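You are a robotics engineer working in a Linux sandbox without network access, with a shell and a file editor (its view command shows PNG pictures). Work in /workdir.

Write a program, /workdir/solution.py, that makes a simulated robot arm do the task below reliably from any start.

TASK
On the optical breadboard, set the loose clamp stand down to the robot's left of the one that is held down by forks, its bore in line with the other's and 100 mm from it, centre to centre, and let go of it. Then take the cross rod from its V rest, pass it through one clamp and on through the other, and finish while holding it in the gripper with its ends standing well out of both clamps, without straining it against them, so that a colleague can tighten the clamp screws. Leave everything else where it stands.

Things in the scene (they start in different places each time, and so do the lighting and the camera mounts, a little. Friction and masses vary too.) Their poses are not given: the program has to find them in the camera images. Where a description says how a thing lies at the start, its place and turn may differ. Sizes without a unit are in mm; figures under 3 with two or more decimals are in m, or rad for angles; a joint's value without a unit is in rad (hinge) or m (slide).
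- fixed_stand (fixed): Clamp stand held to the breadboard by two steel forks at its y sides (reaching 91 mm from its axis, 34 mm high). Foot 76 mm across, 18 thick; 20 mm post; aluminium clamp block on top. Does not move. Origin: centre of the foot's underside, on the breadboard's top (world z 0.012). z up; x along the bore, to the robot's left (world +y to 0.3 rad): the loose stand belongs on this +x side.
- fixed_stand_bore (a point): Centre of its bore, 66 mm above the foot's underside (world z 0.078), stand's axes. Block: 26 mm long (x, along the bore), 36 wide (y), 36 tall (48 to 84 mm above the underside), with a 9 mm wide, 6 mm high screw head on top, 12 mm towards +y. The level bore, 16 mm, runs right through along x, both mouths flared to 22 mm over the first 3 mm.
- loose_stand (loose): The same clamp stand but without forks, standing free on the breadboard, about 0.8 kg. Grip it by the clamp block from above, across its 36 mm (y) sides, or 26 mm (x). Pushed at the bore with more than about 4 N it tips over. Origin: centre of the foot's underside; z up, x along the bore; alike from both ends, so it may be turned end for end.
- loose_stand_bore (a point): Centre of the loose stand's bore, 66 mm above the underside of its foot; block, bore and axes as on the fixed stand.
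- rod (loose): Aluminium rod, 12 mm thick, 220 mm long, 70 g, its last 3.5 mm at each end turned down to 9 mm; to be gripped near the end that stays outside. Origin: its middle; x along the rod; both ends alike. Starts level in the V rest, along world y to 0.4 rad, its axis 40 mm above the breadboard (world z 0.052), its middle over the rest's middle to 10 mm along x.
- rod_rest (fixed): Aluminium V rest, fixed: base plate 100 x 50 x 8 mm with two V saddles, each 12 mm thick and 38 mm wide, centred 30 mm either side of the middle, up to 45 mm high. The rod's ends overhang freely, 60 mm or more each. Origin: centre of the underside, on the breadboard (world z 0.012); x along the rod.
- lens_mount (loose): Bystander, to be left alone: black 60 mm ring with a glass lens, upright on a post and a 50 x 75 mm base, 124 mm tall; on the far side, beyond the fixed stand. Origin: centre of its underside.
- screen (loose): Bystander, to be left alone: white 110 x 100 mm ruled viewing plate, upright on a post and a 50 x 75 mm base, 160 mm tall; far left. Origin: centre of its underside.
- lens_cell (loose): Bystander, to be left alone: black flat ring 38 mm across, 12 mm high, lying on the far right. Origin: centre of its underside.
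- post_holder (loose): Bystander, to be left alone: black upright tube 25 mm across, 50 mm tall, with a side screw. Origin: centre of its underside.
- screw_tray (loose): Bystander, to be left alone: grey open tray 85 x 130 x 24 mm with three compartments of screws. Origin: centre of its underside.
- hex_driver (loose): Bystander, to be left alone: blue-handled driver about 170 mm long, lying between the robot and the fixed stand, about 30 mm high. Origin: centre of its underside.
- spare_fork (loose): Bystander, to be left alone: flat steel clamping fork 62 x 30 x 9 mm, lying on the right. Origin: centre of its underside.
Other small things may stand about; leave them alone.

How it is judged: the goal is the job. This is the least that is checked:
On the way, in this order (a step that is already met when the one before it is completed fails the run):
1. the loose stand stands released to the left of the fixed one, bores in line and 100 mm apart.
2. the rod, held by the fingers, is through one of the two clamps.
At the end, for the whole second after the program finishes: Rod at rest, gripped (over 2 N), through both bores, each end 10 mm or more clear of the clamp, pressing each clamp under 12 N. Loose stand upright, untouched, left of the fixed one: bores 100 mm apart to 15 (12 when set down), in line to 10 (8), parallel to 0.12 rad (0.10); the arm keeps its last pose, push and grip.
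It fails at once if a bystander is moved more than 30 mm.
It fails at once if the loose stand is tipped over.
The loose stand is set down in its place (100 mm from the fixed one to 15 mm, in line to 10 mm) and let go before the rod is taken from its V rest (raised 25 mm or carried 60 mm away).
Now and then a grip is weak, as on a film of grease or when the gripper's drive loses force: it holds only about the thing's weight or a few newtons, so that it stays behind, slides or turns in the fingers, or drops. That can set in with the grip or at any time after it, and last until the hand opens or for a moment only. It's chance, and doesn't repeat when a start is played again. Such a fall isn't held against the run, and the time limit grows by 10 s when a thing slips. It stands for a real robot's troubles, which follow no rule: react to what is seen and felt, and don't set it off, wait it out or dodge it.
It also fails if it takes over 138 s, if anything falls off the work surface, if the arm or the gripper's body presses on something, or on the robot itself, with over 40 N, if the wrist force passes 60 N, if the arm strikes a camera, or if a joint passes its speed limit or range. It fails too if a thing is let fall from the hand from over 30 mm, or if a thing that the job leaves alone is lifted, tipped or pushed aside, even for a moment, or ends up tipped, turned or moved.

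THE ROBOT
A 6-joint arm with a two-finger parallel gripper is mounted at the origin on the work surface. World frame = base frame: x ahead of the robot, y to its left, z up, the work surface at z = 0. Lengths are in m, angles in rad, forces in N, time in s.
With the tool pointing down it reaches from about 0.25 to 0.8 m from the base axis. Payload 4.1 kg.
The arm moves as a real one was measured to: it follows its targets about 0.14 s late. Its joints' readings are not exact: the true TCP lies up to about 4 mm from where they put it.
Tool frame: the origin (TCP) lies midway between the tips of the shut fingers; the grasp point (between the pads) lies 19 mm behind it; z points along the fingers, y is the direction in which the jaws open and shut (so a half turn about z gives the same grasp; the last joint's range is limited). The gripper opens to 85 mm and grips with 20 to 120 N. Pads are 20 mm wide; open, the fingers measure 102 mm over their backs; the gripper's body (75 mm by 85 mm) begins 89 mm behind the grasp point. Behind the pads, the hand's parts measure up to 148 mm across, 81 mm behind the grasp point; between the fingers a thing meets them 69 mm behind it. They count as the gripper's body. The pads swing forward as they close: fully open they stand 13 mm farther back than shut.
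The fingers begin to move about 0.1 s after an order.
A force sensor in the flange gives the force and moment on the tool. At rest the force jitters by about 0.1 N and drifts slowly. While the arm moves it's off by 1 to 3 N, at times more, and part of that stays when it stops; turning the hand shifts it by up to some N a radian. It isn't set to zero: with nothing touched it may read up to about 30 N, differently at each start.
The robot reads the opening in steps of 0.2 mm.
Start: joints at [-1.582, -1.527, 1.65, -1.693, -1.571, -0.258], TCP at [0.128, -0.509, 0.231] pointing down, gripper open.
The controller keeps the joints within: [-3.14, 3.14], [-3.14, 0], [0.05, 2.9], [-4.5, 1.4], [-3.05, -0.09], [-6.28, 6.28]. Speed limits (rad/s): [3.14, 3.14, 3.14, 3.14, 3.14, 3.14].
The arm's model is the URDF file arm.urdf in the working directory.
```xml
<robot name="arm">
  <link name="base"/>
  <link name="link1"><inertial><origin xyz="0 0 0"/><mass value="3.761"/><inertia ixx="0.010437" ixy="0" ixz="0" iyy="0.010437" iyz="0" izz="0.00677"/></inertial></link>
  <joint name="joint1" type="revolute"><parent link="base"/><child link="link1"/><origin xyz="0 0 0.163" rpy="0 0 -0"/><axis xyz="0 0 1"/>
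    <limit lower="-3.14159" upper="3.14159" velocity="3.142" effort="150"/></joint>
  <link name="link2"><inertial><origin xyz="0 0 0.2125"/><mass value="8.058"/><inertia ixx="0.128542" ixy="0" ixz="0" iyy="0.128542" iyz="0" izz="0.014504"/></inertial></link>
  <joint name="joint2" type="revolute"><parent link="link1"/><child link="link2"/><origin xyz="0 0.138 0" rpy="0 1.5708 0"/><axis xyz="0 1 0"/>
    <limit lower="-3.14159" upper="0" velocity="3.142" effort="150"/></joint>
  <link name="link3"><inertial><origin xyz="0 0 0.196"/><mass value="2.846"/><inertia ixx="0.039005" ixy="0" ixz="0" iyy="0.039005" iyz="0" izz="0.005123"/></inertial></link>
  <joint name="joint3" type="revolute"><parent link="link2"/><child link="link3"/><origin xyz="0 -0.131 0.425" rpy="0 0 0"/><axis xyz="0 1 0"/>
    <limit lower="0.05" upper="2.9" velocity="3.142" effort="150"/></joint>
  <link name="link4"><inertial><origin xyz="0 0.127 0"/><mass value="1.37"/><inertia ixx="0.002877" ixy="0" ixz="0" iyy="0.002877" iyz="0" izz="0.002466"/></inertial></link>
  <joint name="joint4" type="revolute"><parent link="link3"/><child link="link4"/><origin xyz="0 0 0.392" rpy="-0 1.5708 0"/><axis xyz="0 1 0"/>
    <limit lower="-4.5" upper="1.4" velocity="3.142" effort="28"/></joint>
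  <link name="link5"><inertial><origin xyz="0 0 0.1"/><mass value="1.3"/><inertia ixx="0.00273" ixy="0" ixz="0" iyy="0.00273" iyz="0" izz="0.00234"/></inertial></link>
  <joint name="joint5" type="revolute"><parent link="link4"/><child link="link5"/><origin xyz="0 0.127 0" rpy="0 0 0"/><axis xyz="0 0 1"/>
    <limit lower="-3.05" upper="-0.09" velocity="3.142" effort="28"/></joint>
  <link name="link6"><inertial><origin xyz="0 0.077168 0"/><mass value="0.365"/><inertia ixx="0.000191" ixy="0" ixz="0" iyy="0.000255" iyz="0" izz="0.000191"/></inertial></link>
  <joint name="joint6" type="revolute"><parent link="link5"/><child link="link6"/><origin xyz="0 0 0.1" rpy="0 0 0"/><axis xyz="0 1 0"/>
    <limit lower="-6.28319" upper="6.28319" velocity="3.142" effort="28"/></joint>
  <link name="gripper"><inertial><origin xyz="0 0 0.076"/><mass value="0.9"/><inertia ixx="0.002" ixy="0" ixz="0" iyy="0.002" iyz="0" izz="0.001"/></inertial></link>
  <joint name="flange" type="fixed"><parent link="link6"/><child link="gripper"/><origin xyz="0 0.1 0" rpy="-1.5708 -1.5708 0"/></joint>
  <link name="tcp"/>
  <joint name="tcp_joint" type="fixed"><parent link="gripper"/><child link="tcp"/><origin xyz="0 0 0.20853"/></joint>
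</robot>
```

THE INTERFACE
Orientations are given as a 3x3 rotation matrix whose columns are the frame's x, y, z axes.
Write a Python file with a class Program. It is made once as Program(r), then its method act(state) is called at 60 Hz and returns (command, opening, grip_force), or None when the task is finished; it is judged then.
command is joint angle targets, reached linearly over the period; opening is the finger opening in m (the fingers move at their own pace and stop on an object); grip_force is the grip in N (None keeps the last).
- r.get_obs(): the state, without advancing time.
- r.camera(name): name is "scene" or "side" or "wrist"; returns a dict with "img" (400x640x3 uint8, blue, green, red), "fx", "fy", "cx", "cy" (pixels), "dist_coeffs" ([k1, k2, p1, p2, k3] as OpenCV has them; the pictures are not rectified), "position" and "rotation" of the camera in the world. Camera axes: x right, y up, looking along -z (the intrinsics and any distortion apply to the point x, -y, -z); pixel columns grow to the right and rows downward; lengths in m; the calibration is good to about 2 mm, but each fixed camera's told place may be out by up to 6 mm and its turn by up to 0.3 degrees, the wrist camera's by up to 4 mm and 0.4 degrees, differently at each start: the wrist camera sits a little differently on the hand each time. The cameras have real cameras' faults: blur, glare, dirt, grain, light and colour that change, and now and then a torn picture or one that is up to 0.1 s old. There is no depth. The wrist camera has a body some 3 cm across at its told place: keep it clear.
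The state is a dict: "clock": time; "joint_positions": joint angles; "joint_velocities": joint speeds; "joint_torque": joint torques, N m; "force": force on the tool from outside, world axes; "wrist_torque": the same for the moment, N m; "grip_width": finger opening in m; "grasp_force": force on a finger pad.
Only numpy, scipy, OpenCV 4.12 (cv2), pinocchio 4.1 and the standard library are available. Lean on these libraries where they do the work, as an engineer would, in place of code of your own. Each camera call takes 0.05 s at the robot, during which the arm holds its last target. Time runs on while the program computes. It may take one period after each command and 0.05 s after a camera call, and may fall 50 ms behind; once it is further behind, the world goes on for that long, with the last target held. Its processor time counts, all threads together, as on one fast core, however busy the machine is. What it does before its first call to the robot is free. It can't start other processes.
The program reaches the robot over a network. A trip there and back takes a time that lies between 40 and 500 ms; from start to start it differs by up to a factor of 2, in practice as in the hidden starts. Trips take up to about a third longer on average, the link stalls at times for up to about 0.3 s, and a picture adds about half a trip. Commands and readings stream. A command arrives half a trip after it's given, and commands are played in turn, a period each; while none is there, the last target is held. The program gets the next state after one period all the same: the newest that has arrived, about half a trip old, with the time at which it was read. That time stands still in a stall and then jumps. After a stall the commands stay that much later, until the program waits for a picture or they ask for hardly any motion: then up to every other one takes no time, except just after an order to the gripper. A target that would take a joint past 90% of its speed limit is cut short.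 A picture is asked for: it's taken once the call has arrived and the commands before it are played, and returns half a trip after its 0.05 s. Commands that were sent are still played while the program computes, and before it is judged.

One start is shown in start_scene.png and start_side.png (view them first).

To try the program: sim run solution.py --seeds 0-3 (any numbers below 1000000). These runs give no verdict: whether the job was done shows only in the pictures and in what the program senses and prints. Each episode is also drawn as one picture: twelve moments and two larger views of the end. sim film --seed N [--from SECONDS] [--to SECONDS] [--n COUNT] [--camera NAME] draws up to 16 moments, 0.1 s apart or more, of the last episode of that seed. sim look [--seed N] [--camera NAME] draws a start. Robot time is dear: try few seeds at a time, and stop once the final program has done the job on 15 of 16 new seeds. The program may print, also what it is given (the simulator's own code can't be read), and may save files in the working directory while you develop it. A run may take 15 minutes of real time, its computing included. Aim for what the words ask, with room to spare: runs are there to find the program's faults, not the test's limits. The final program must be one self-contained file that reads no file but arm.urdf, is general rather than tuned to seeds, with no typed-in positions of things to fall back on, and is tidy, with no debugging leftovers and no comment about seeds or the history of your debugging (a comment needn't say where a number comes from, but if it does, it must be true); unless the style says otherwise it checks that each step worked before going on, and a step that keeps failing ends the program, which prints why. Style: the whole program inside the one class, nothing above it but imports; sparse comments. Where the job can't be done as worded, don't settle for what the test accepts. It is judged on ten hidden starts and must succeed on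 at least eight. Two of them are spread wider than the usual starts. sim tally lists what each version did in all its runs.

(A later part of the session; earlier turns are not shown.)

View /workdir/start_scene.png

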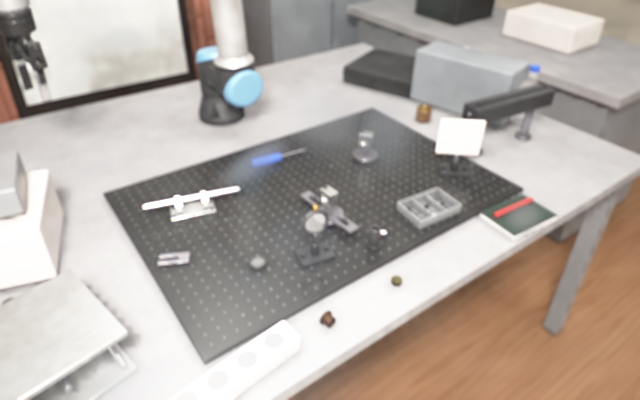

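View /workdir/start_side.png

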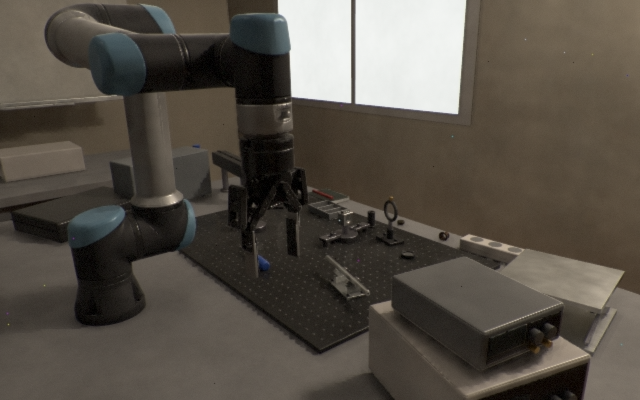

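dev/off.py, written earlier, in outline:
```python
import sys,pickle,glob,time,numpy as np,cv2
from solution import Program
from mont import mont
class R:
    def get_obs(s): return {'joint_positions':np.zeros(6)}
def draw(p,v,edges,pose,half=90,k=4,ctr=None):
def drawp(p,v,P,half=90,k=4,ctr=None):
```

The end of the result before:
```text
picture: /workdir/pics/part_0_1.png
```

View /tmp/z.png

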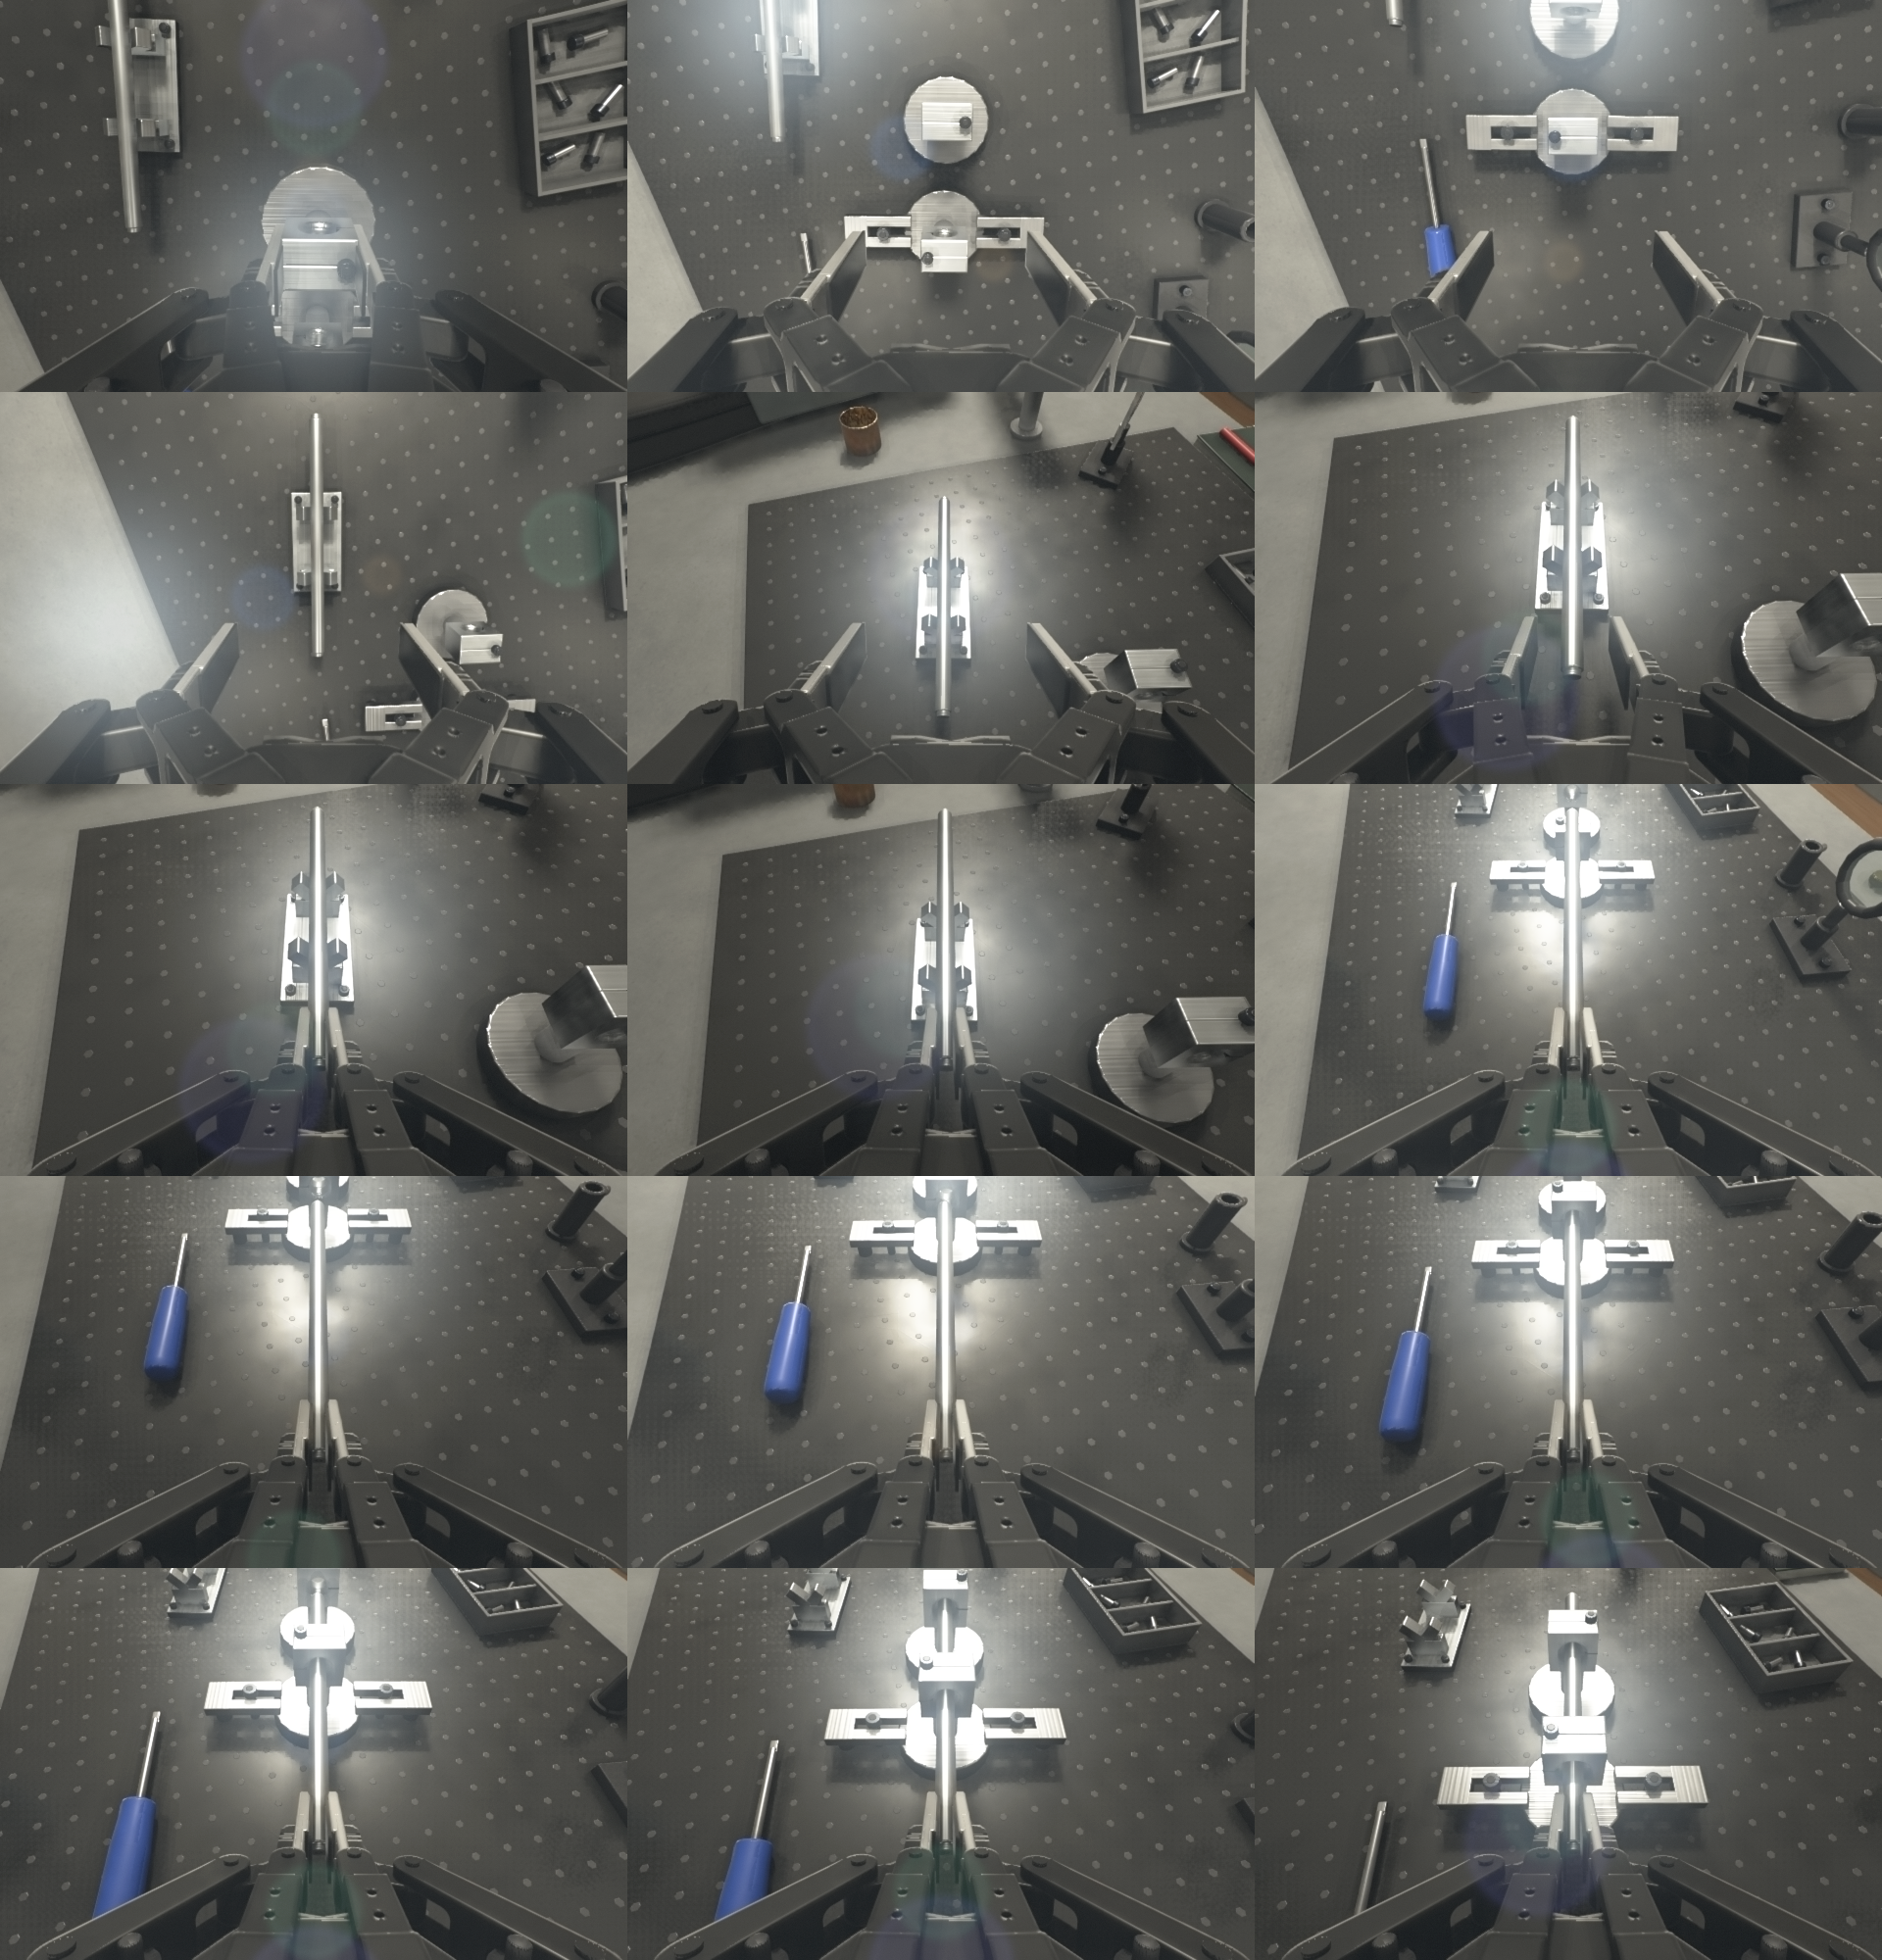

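View /workdir/pics/part_0_1.png

```bash
cd /workdir; cat > /tmp/a.py <<'E'
import pickle,numpy as np,sys,cv2
sys.path[:0]=['.','dev']
from off import *
sh,log,D=pickle.load(open('data/r_215664282.pkl','rb'));p=Program(R());p.calibration=D['calibration']
for q,st,o,g in log[::9]:
  if 22<st['clock']<27 or st['clock']>34: print('%.2f'%st['clock'],o,p.pose(st['joint_positions'])[:3],st['force'].round(1),st['wrist_torque'].round(3),st['grip_width'],round(st['grasp_force'],1))
ims=[]
for c in sh[13:23]:
    v=p.unpack(c,c['q']);T=p.frame(p.pose(c['q']));po=p.pose(c['q']);ax=T.rotation@[np.cos(np.pi/4),0,np.sin(np.pi/4)]
    a=np.linspace(-1.5,1.5,7)[:,None];sd=T.rotation[:,1];up=np.cross(sd,ax);up*=np.sign(up[2])
    P=np.vstack([po[:3]+d*ax+.0045*(np.cos(a)*up+np.sin(a)*sd) for d in(.2,-.02)]+[po[:3]+d*ax+s*.006*sd for d in np.arange(0,.2,.02) for s in(-1,1)])
    ims.append(np.vstack([drawp(p,v,P,30,6,(322,35)),drawp(p,v,P,30,6,(322,265))]))
cv2.imwrite('/tmp/z.png',mont(ims,5))
E
python3 /tmp/a.py
```

View /tmp/z.png

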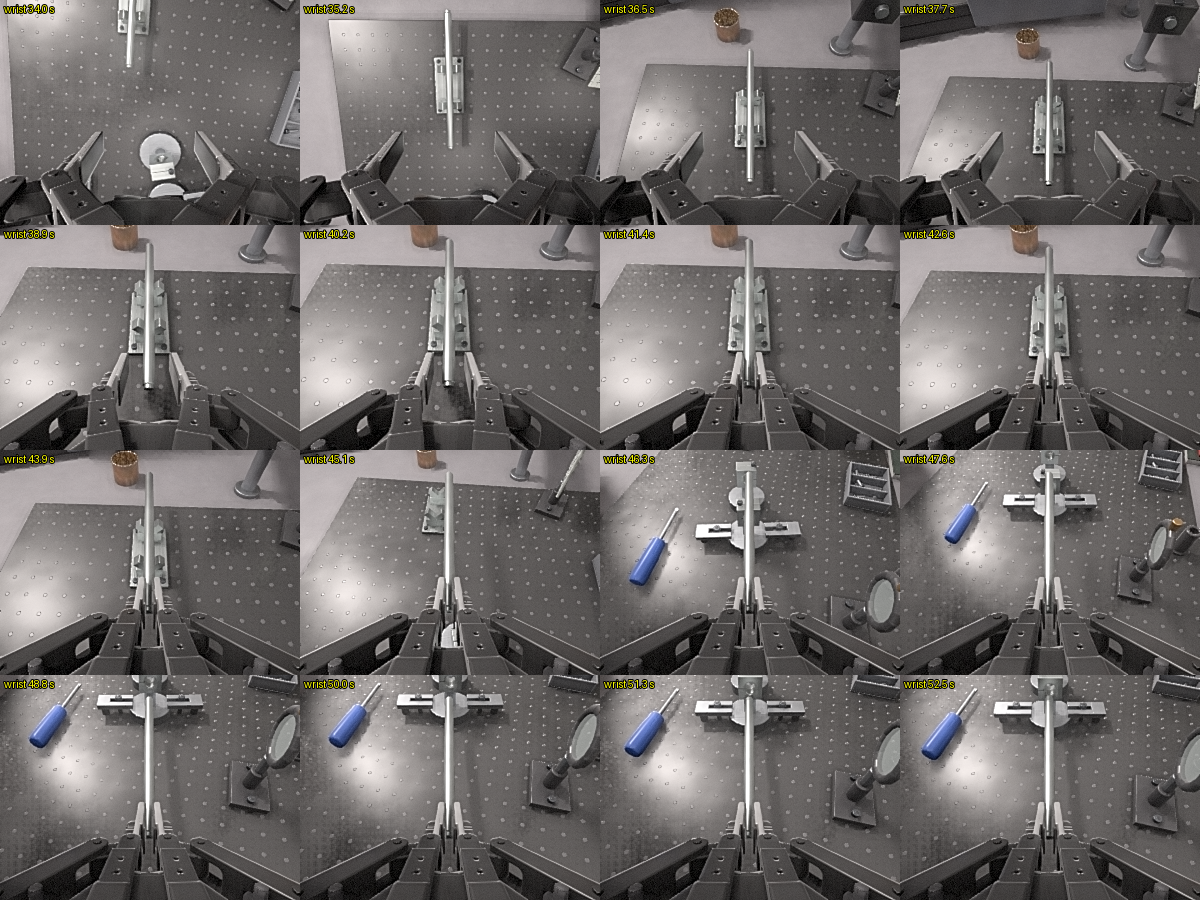

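```text
22.25 0.0 [0.5514 0.1183 0.126 ] [ -4.1  -3.6 -30.4] [ 0.133  0.295 -0.077] 0.033649000000000005 60.4
22.41 0.0 [0.5514 0.1183 0.126 ] [ -4.1  -3.8 -30.4] [ 0.146  0.296 -0.062] 0.033649000000000005 60.4
22.55 0.0 [0.5514 0.1183 0.126 ] [ -4.   -3.7 -30.6] [ 0.145  0.291 -0.062] 0.033649000000000005 60.4
22.68 0.0 [0.5515 0.1183 0.1245] [ -4.2  -3.  -29.4] [ 0.134  0.276 -0.072] 0.033649000000000005 60.4
22.86 0.0 [0.5514 0.1183 0.1167] [ -4.7  -2.3 -30.2] [ 0.131  0.282 -0.072] 0.033649000000000005 60.4
22.99 0.0 [0.5514 0.1183 0.109 ] [ -5.4  -2.9 -30.2] [ 0.134  0.266 -0.078] 0.033649000000000005 60.4
23.16 0.0 [0.5514 0.1183 0.0994] [ -4.3  -3.1 -29. ] [ 0.143  0.266 -0.065] 0.033649000000000005 60.4
23.31 0.0 [0.5514 0.1183 0.0905] [ -4.6  -2.5 -29.6] [ 0.13   0.27  -0.078] 0.033649000000000005 60.4
23.46 0.0 [0.5513 0.1183 0.0816] [ -4.5  -3.1 -29.6] [ 0.127  0.274 -0.057] 0.033649000000000005 60.4
23.59 0.0 [0.5512 0.1183 0.0764] [ -4.   -2.4 -29.9] [ 0.13   0.293 -0.039] 0.033649000000000005 60.4
23.74 0.0 [0.5513 0.1183 0.0751] [ -4.5  -2.4 -29.9] [ 0.123  0.269 -0.068] 0.033649000000000005 60.4
23.91 0.0 [0.5513 0.1183 0.0747] [ -4.7  -2.6 -29.3] [ 0.122  0.268 -0.043] 0.033649000000000005 60.4
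24.05 0.0 [0.5513 0.1183 0.0741] [ -4.4  -2.5 -29.5] [ 0.131  0.263 -0.071] 0.033649000000000005 60.4
24.21 0.0 [0.5513 0.1183 0.0735] [ -4.1  -2.4 -29.3] [ 0.135  0.277 -0.059] 0.033649000000000005 60.4
24.36 0.0 [0.5513 0.1183 0.0729] [ -4.2  -2.6 -29.4] [ 0.121  0.272 -0.052] 0.033649000000000005 60.4
24.49 0.0 [0.5513 0.1183 0.0725] [ -4.2  -2.8 -27.3] [ 0.128  0.306 -0.066] 0.033649000000000005 60.6
24.66 0.0 [0.5517 0.1183 0.0723] [ -5.5  -3.1 -20.6] [ 0.137  0.671 -0.066] 0.033649000000000005 61.2
24.81 0.0 [0.5519 0.1183 0.0722] [ -7.2  -3.1 -13.7] [ 0.149  1.263 -0.075] 0.033649000000000005 61.9
24.94 0.0 [0.5522 0.1183 0.0722] [-8.  -3.1 -7.4] [ 0.155  1.776 -0.064] 0.033649000000000005 62.6
25.06 0.0 [0.5524 0.1183 0.0721] [-9.1 -3.3 -2.8] [ 0.174  2.164 -0.07 ] 0.033649000000000005 63.0
25.25 0.0 [0.5525 0.1183 0.0721] [-9.3 -3.3 -1.6] [ 0.18   2.32  -0.061] 0.033649000000000005 63.2
25.39 0.085 [0.5525 0.1183 0.0721] [-9.1 -3.1 -1.4] [ 0.202  2.352 -0.062] 0.033649000000000005 63.2
25.56 0.085 [0.5525 0.1183 0.0721] [-9.2 -3.4 -1.4] [ 0.169  2.34  -0.073] 0.033649000000000005 63.2
25.70 0.085 [0.5524 0.1183 0.0719] [ -3.   -3.4 -21.7] [ 0.094 -0.138 -0.017] 0.036064 5.2
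25.86 0.085 [0.5518 0.1183 0.0707] [ -3.9  -2.8 -22.5] [ 0.138  0.3   -0.062] 0.059570000000000005 0.0
25.99 0.085 [0.5518 0.1183 0.0707] [ -3.9  -2.9 -22.3] [ 0.123  0.308 -0.067] 0.07953400000000001 0.0
26.16 0.085 [0.5518 0.1183 0.0707] [ -3.9  -2.8 -22.5] [ 0.127  0.283 -0.06 ] 0.085008 0.0
26.31 0.085 [0.5518 0.1183 0.0707] [ -3.9  -3.  -22.4] [ 0.132  0.28  -0.071] 0.085008 0.0
26.44 0.085 [0.5518 0.1183 0.0707] [ -3.8  -2.8 -22.4] [ 0.119  0.285 -0.049] 0.085008 0.0
26.61 0.085 [0.5517 0.1183 0.0709] [ -3.8  -2.9 -22.9] [ 0.121  0.286 -0.053] 0.085008 0.0
26.76 0.085 [0.5516 0.1183 0.0774] [ -4.3  -3.7 -24.2] [ 0.131  0.296 -0.084] 0.085008 0.0
26.90 0.085 [0.5514 0.1168 0.101 ] [ -4.1  -2.4 -24.4] [ 0.225  0.281 -0.073] 0.085008 0.0
34.14 0.04 [0.418  0.1552 0.1404] [ -4.9  -3.9 -20.7] [-0.844  0.565 -0.118] 0.060375000000000005 0.0
34.30 0.04 [0.4181 0.1551 0.129 ] [ -3.6  -3.6 -20.9] [-0.9    0.591 -0.081] 0.040089 0.0
34.46 0.04 [0.4181 0.1551 0.1118] [ -4.2  -5.1 -22. ] [-0.896  0.602 -0.093] 0.039928000000000005 0.0
34.61 0.04 [0.418  0.1551 0.094 ] [ -5.3  -3.2 -21.8] [-0.907  0.577 -0.095] 0.039928000000000005 0.0
34.75 0.04 [0.4178 0.1553 0.0804] [ -5.1  -4.  -22. ] [-0.898  0.606 -0.101] 0.039928000000000005 0.0
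34.91 0.04 [0.418  0.1552 0.0674] [ -5.1  -3.9 -22.5] [-0.904  0.594 -0.094] 0.039928000000000005 0.0
35.49 0.0 [0.4178 0.1552 0.052 ] [ -4.2  -3.8 -21.8] [-0.917  0.593 -0.1  ] 0.039928000000000005 0.0
35.64 0.0 [0.4178 0.1552 0.052 ] [ -4.3  -3.8 -21.9] [-0.9    0.589 -0.094] 0.039928000000000005 0.0
35.79 0.0 [0.4178 0.1552 0.052 ] [ -4.2  -3.8 -22. ] [-0.896  0.582 -0.097] 0.039928000000000005 0.0
35.94 0.0 [0.4178 0.1552 0.052 ] [ -4.3  -3.7 -22.1] [-0.922  0.608 -0.098] 0.025277 0.0
36.08 0.0 [0.4178 0.1553 0.052 ] [ -5.8  -3.8 -20.8] [-0.574  0.822  0.273] 0.00644 70.3
36.23 0.0 [0.4178 0.1553 0.052 ] [ -5.7  -3.9 -21. ] [-0.625  0.779  0.208] 0.00644 71.6
36.39 0.0 [0.4178 0.1553 0.052 ] [ -5.6  -3.7 -21.1] [-0.639  0.796  0.213] 0.00644 71.6
36.54 0.0 [0.4178 0.1553 0.052 ] [ -5.9  -3.9 -20.8] [-0.634  0.78   0.209] 0.00644 71.6
36.69 0.0 [0.4178 0.1553 0.052 ] [ -5.9  -3.8 -20.8] [-0.625  0.798  0.207] 0.00644 71.6
37.30 0.0 [0.4178 0.1553 0.052 ] [ -5.7  -4.  -20.9] [-0.625  0.779  0.225] 0.00644 71.6
37.46 0.0 [0.4178 0.1553 0.052 ] [ -5.7  -3.9 -20.9] [-0.634  0.786  0.214] 0.00644 71.6
37.59 0.0 [0.4178 0.1553 0.052 ] [ -5.7  -3.9 -20.9] [-0.621  0.778  0.212] 0.00644 71.6
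37.59 0.0 [0.4178 0.1553 0.052 ] [ -5.7  -3.9 -20.9] [-0.621  0.778  0.212] 0.00644 71.6
37.91 0.0 [0.4178 0.1552 0.0548] [ -4.8  -3.8 -21.7] [-1.08   0.634 -0.105] 0.00644 71.7
38.06 0.0 [0.4177 0.1553 0.0571] [ -4.   -3.6 -23. ] [-1.156  0.674 -0.1  ] 0.00644 71.7
38.21 0.0 [0.4177 0.1553 0.0646] [ -4.8  -3.5 -23.2] [-1.101  0.666 -0.109] 0.00644 71.7
38.35 0.0 [0.4176 0.1553 0.0729] [ -4.8  -3.4 -22. ] [-1.104  0.656 -0.116] 0.00644 71.7
38.96 0.0 [0.4175 0.1553 0.0819] [ -4.6  -3.3 -22.7] [-1.137  0.66  -0.094] 0.00644 71.7
39.12 0.0 [0.4175 0.1553 0.0819] [ -4.6  -3.4 -22.7] [-1.119  0.658 -0.104] 0.00644 71.7
39.25 0.0 [0.4175 0.1553 0.0819] [ -4.6  -3.4 -22.7] [-1.121  0.641 -0.11 ] 0.00644 71.7
39.40 0.0 [0.4174 0.1553 0.0836] [ -4.6  -3.9 -23.3] [-1.196  0.68  -0.118] 0.00644 71.7
39.57 0.0 [0.4176 0.1545 0.0997] [ -5.6  -3.6 -24.3] [-1.12   0.679 -0.101] 0.00644 71.7
39.72 0.0 [0.4192 0.1441 0.1212] [ -4.8  -3.  -22.6] [-0.881  0.644 -0.034] 0.00644 71.6
39.87 0.0 [0.423  0.1166 0.1302] [ -4.1  -2.8 -23.2] [-1.02   0.655 -0.067] 0.00644 71.6
40.02 0.0 [0.4277 0.081  0.1318] [ -6.3  -3.2 -21.5] [-1.1    0.646 -0.102] 0.00644 71.7
40.15 0.0 [0.432  0.0482 0.1321] [ -3.9  -5.2 -22.9] [-1.118  0.651 -0.078] 0.00644 71.7
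40.32 0.0 [0.4373 0.007  0.1323] [ -5.2  -2.7 -24.5] [-1.096  0.648 -0.098] 0.00644 71.7
40.46 0.0 [ 0.4419 -0.0281  0.1325] [ -5.9  -1.6 -23.3] [-1.139  0.643 -0.093] 0.00644 71.7
40.62 0.0 [ 0.4469 -0.0668  0.1326] [ -3.7  -4.1 -21.7] [-1.19   0.608 -0.132] 0.00644 71.7
40.77 0.0 [ 0.4513 -0.1009  0.1327] [ -4.9  -2.2 -21.9] [-1.099  0.618 -0.082] 0.00644 71.7
40.91 0.0 [ 0.4558 -0.1355  0.1328] [ -3.2  -2.5 -23.6] [-1.103  0.651 -0.087] 0.00644 71.7
41.07 0.0 [ 0.4607 -0.1738  0.1329] [ -4.9  -5.4 -23.6] [-1.19   0.603 -0.131] 0.00644 71.7
41.22 0.0 [ 0.464  -0.2     0.1328] [ -5.1  -5.4 -21. ] [-1.261  0.616 -0.137] 0.00644 71.7
41.77 0.0 [ 0.4652 -0.2105  0.1328] [ -4.9  -3.9 -23.3] [-1.131  0.654 -0.096] 0.00644 71.7
41.93 0.0 [ 0.4652 -0.2105  0.1328] [ -4.7  -3.6 -23.2] [-1.14   0.641 -0.104] 0.00644 71.7
42.08 0.0 [ 0.4652 -0.2105  0.1328] [ -4.6  -3.9 -23.2] [-1.127  0.627 -0.104] 0.00644 71.7
42.23 0.0 [ 0.4652 -0.2106  0.1324] [ -4.5  -3.9 -22.7] [-1.094  0.617 -0.101] 0.00644 71.7
42.38 0.0 [ 0.4653 -0.2106  0.1267] [ -3.6  -4.4 -21.4] [-1.097  0.611 -0.096] 0.00644 71.7
42.53 0.0 [ 0.4652 -0.2106  0.116 ] [ -4.6  -3.4 -21.9] [-1.125  0.613 -0.097] 0.00644 71.7
42.68 0.0 [ 0.4652 -0.2106  0.1042] [ -4.7  -4.8 -22.6] [-1.13   0.621 -0.089] 0.00644 71.7
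42.83 0.0 [ 0.4652 -0.2105  0.0924] [ -5.   -4.  -22.4] [-1.139  0.618 -0.099] 0.00644 71.7
42.98 0.0 [ 0.4652 -0.2105  0.0822] [ -4.8  -4.3 -23.3] [-1.16   0.646 -0.107] 0.00644 71.7
43.56 0.0 [ 0.4652 -0.2105  0.0779] [ -5.   -4.1 -22.8] [-1.113  0.643 -0.105] 0.00644 71.7
43.70 0.0 [ 0.4652 -0.2105  0.0778] [ -4.9  -4.1 -22.7] [-1.121  0.629 -0.099] 0.00644 71.7
43.80 0.0 [ 0.4652 -0.2105  0.0779] [ -4.9  -3.9 -22.8] [-1.124  0.618 -0.108] 0.00644 71.7
44.00 0.0 [ 0.4654 -0.2099  0.0778] [ -4.8  -4.6 -23. ] [-1.129  0.634 -0.093] 0.00644 71.7
44.16 0.0 [ 0.4656 -0.2088  0.0778] [ -4.6  -4.6 -23.3] [-1.134  0.643 -0.11 ] 0.00644 71.7
44.30 0.0 [ 0.4665 -0.2054  0.0778] [ -4.9  -4.2 -22.8] [-1.144  0.63  -0.099] 0.00644 71.7
44.45 0.0 [ 0.4683 -0.1988  0.0779] [ -5.3  -3.8 -22.1] [-1.154  0.628 -0.112] 0.00644 71.7
45.03 0.0 [ 0.4703 -0.1912  0.0779] [ -5.1  -3.4 -22.5] [-1.133  0.619 -0.089] 0.00644 71.7
45.18 0.0 [ 0.4703 -0.1912  0.0779] [ -5.   -3.5 -22.5] [-1.143  0.63  -0.111] 0.00644 71.7
45.33 0.0 [ 0.4703 -0.1912  0.0779] [ -5.   -3.2 -22.5] [-1.15   0.626 -0.084] 0.00644 71.7
45.48 0.0 [ 0.4706 -0.1904  0.0779] [ -5.3  -3.5 -22.9] [-1.145  0.633 -0.089] 0.00644 71.7
45.64 0.0 [ 0.4713 -0.1877  0.0779] [ -4.7  -4.8 -22.6] [-1.112  0.629 -0.11 ] 0.00644 71.7
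45.79 0.0 [ 0.4718 -0.1856  0.0779] [ -5.   -4.1 -22.9] [-1.131  0.633 -0.102] 0.00644 71.7
45.94 0.0 [ 0.4724 -0.1834  0.0779] [ -4.8  -3.5 -22.8] [-1.108  0.636 -0.083] 0.00644 71.7
46.08 0.0 [ 0.4731 -0.1809  0.0779] [ -4.4  -4.6 -22.8] [-1.132  0.64  -0.107] 0.00644 71.7
46.21 0.0 [ 0.4738 -0.1783  0.0779] [ -4.2  -3.9 -22.8] [-1.129  0.631 -0.101] 0.00644 71.7
46.38 0.0 [ 0.4747 -0.1749  0.0779] [ -4.5  -3.5 -22.6] [-1.14   0.632 -0.082] 0.00644 71.7
46.51 0.0 [ 0.4753 -0.1725  0.0779] [ -4.6  -3.9 -22.7] [-1.121  0.623 -0.101] 0.00644 71.7
46.66 0.0 [ 0.4761 -0.1696  0.0779] [ -4.9  -3.6 -23.7] [-1.125  0.628 -0.115] 0.00644 71.7
46.83 0.0 [ 0.477  -0.1664  0.0779] [ -5.5  -4.1 -22.9] [-1.115  0.637 -0.092] 0.00644 71.7
46.99 0.0 [ 0.4778 -0.1634  0.0779] [ -4.1  -4.5 -22.7] [-1.123  0.623 -0.115] 0.00644 71.7
47.57 0.0 [ 0.4781 -0.1622  0.0779] [ -4.8  -4.5 -22.8] [-1.125  0.631 -0.098] 0.00644 71.7
47.73 0.0 [ 0.4781 -0.1622  0.0779] [ -4.7  -4.6 -22.7] [-1.12   0.644 -0.11 ] 0.00644 71.7
47.87 0.0 [ 0.4781 -0.1621  0.0779] [ -5.1  -4.5 -22.9] [-1.129  0.647 -0.115] 0.00644 71.7
48.02 0.0 [ 0.4787 -0.1598  0.0779] [ -4.1  -4.8 -22.7] [-1.136  0.64  -0.092] 0.00644 71.7
48.17 0.0 [ 0.4799 -0.1552  0.0779] [ -4.6  -4.9 -22.5] [-1.134  0.629 -0.114] 0.00644 71.7
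48.33 0.0 [ 0.4814 -0.1496  0.0779] [ -4.7  -4.1 -22.4] [-1.13   0.646 -0.095] 0.00644 71.7
48.48 0.0 [ 0.483  -0.1438  0.0779] [ -4.4  -4.2 -22.1] [-1.13   0.628 -0.106] 0.00644 71.7
48.62 0.0 [ 0.4845 -0.1384  0.0779] [ -4.5  -3.9 -23.4] [-1.109  0.619 -0.088] 0.00644 71.7
48.77 0.0 [ 0.4861 -0.1322  0.0779] [ -4.9  -3.1 -23.4] [-1.125  0.638 -0.084] 0.00644 71.7
48.92 0.0 [ 0.4876 -0.1264  0.0779] [ -4.7  -3.2 -23.3] [-1.122  0.611 -0.088] 0.00644 71.7
49.08 0.0 [ 0.4892 -0.1206  0.0779] [ -5.3  -4.  -23.4] [-1.129  0.636 -0.101] 0.00644 71.7
49.22 0.0 [ 0.4906 -0.1152  0.0779] [ -5.3  -3.6 -22.2] [-1.127  0.633 -0.099] 0.00644 71.7
49.36 0.0 [ 0.4921 -0.1097  0.0779] [ -4.9  -3.8 -23.5] [-1.118  0.649 -0.094] 0.00644 71.7
49.50 0.0 [ 0.4936 -0.1043  0.0779] [ -4.3  -4.7 -23.7] [-1.11   0.64  -0.107] 0.00644 71.7
50.10 0.0 [ 0.4949 -0.0993  0.0779] [ -4.7  -3.6 -22.8] [-1.134  0.613 -0.077] 0.00644 71.7
50.26 0.0 [ 0.4949 -0.0993  0.0779] [ -4.8  -3.3 -22.7] [-1.117  0.636 -0.102] 0.00644 71.7
50.41 0.0 [ 0.4949 -0.0993  0.0779] [ -4.7  -3.3 -22.8] [-1.137  0.621 -0.085] 0.00644 71.7
50.55 0.0 [ 0.4949 -0.0993  0.0779] [ -4.9  -3.5 -22.7] [-1.146  0.636 -0.091] 0.00644 71.7
50.71 0.0 [ 0.4952 -0.098   0.0779] [ -4.5  -4.  -23.3] [-1.103  0.646 -0.083] 0.00644 71.7
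50.84 0.0 [ 0.4957 -0.0962  0.0779] [ -4.3  -3.5 -23.4] [-1.118  0.628 -0.083] 0.00644 71.7
51.01 0.0 [ 0.4963 -0.0938  0.0779] [ -5.2  -3.7 -22.4] [-1.15   0.637 -0.07 ] 0.00644 71.7
51.15 0.0 [ 0.4969 -0.0917  0.0779] [ -4.6  -2.9 -22.7] [-1.146  0.63  -0.093] 0.00644 71.7
51.30 0.0 [ 0.4975 -0.0896  0.0779] [ -5.   -3.5 -23.3] [-1.124  0.625 -0.093] 0.00644 71.7
51.45 0.0 [ 0.498  -0.0874  0.0779] [ -4.5  -4.  -22.3] [-1.134  0.62  -0.088] 0.00644 71.7
51.61 0.0 [ 0.4986 -0.0852  0.0779] [ -4.6  -4.  -22.4] [-1.141  0.636 -0.091] 0.00644 71.7
51.73 0.0 [ 0.4991 -0.0834  0.0779] [ -5.2  -4.  -22.5] [-1.121  0.63  -0.111] 0.00644 71.7
51.89 0.0 [ 0.4997 -0.0811  0.0779] [ -4.9  -3.2 -22.7] [-1.13   0.636 -0.092] 0.00644 71.7
52.05 0.0 [ 0.5003 -0.0788  0.0779] [ -4.3  -3.7 -22.3] [-1.14   0.616 -0.095] 0.00644 71.7
52.21 0.0 [ 0.5009 -0.0765  0.0779] [ -4.   -3.5 -22.4] [-1.129  0.633 -0.074] 0.00644 71.7
52.35 0.0 [ 0.5015 -0.0745  0.0779] [ -4.5  -4.  -22.9] [-1.134  0.627 -0.096] 0.00644 71.7
52.50 0.0 [ 0.5021 -0.0723  0.0779] [ -4.7  -4.  -22.4] [-1.118  0.644 -0.11 ] 0.00644 71.7
52.65 0.0 [ 0.5025 -0.0707  0.0779] [ -4.9  -3.9 -22.9] [-1.098  0.636 -0.098] 0.00644 71.7
53.25 0.0 [ 0.5026 -0.0704  0.0779] [ -4.9  -4.3 -23. ] [-1.12   0.634 -0.103] 0.00644 71.7
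53.39 0.0 [ 0.5026 -0.0704  0.0779] [ -4.9  -4.2 -22.9] [-1.132  0.63  -0.103] 0.00644 71.7
53.52 0.0 [ 0.5026 -0.0703  0.0779] [ -4.9  -4.2 -23.1] [-1.127  0.628 -0.101] 0.00644 71.7
53.70 0.0 [ 0.5032 -0.0681  0.0779] [ -4.9  -4.  -22.2] [-1.118  0.629 -0.098] 0.00644 71.7
53.85 0.0 [ 0.5041 -0.0647  0.0779] [ -4.4  -3.7 -22.9] [-1.133  0.631 -0.1  ] 0.00644 71.7
54.00 0.0 [ 0.5052 -0.0605  0.0779] [ -4.8  -4.6 -22.5] [-1.132  0.636 -0.117] 0.00644 71.7
54.15 0.0 [ 0.5064 -0.0561  0.0779] [ -5.8  -4.4 -22.1] [-1.124  0.617 -0.108] 0.00644 71.7
54.29 0.0 [ 0.5075 -0.052   0.0779] [ -5.5  -4.4 -22.9] [-1.136  0.626 -0.129] 0.00644 71.7
54.45 0.0 [ 0.5087 -0.0474  0.0779] [ -4.4  -4.  -23.3] [-1.117  0.627 -0.105] 0.00644 71.7
54.60 0.0 [ 0.5099 -0.0431  0.0779] [ -4.7  -4.8 -22.9] [-1.133  0.637 -0.099] 0.00644 71.7
54.74 0.0 [ 0.511  -0.039   0.0779] [ -5.4  -3.3 -22.7] [-1.132  0.616 -0.101] 0.00644 71.7
54.90 0.0 [ 0.5122 -0.0344  0.0779] [ -4.8  -4.2 -22.6] [-1.129  0.636 -0.098] 0.00644 71.7
55.04 0.0 [ 0.5133 -0.0303  0.0779] [ -4.9  -3.9 -23.2] [-1.113  0.633 -0.109] 0.00644 71.7
55.19 0.0 [ 0.5145 -0.026   0.0779] [ -4.6  -4.4 -22.3] [-1.136  0.627 -0.111] 0.00644 71.7
55.35 0.0 [ 0.5157 -0.0214  0.0779] [ -5.   -3.8 -22.4] [-1.124  0.613 -0.093] 0.00644 71.7
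55.92 0.0 [ 0.5165 -0.0182  0.0779] [ -4.6  -3.9 -22.9] [-1.146  0.635 -0.105] 0.00644 71.7
```

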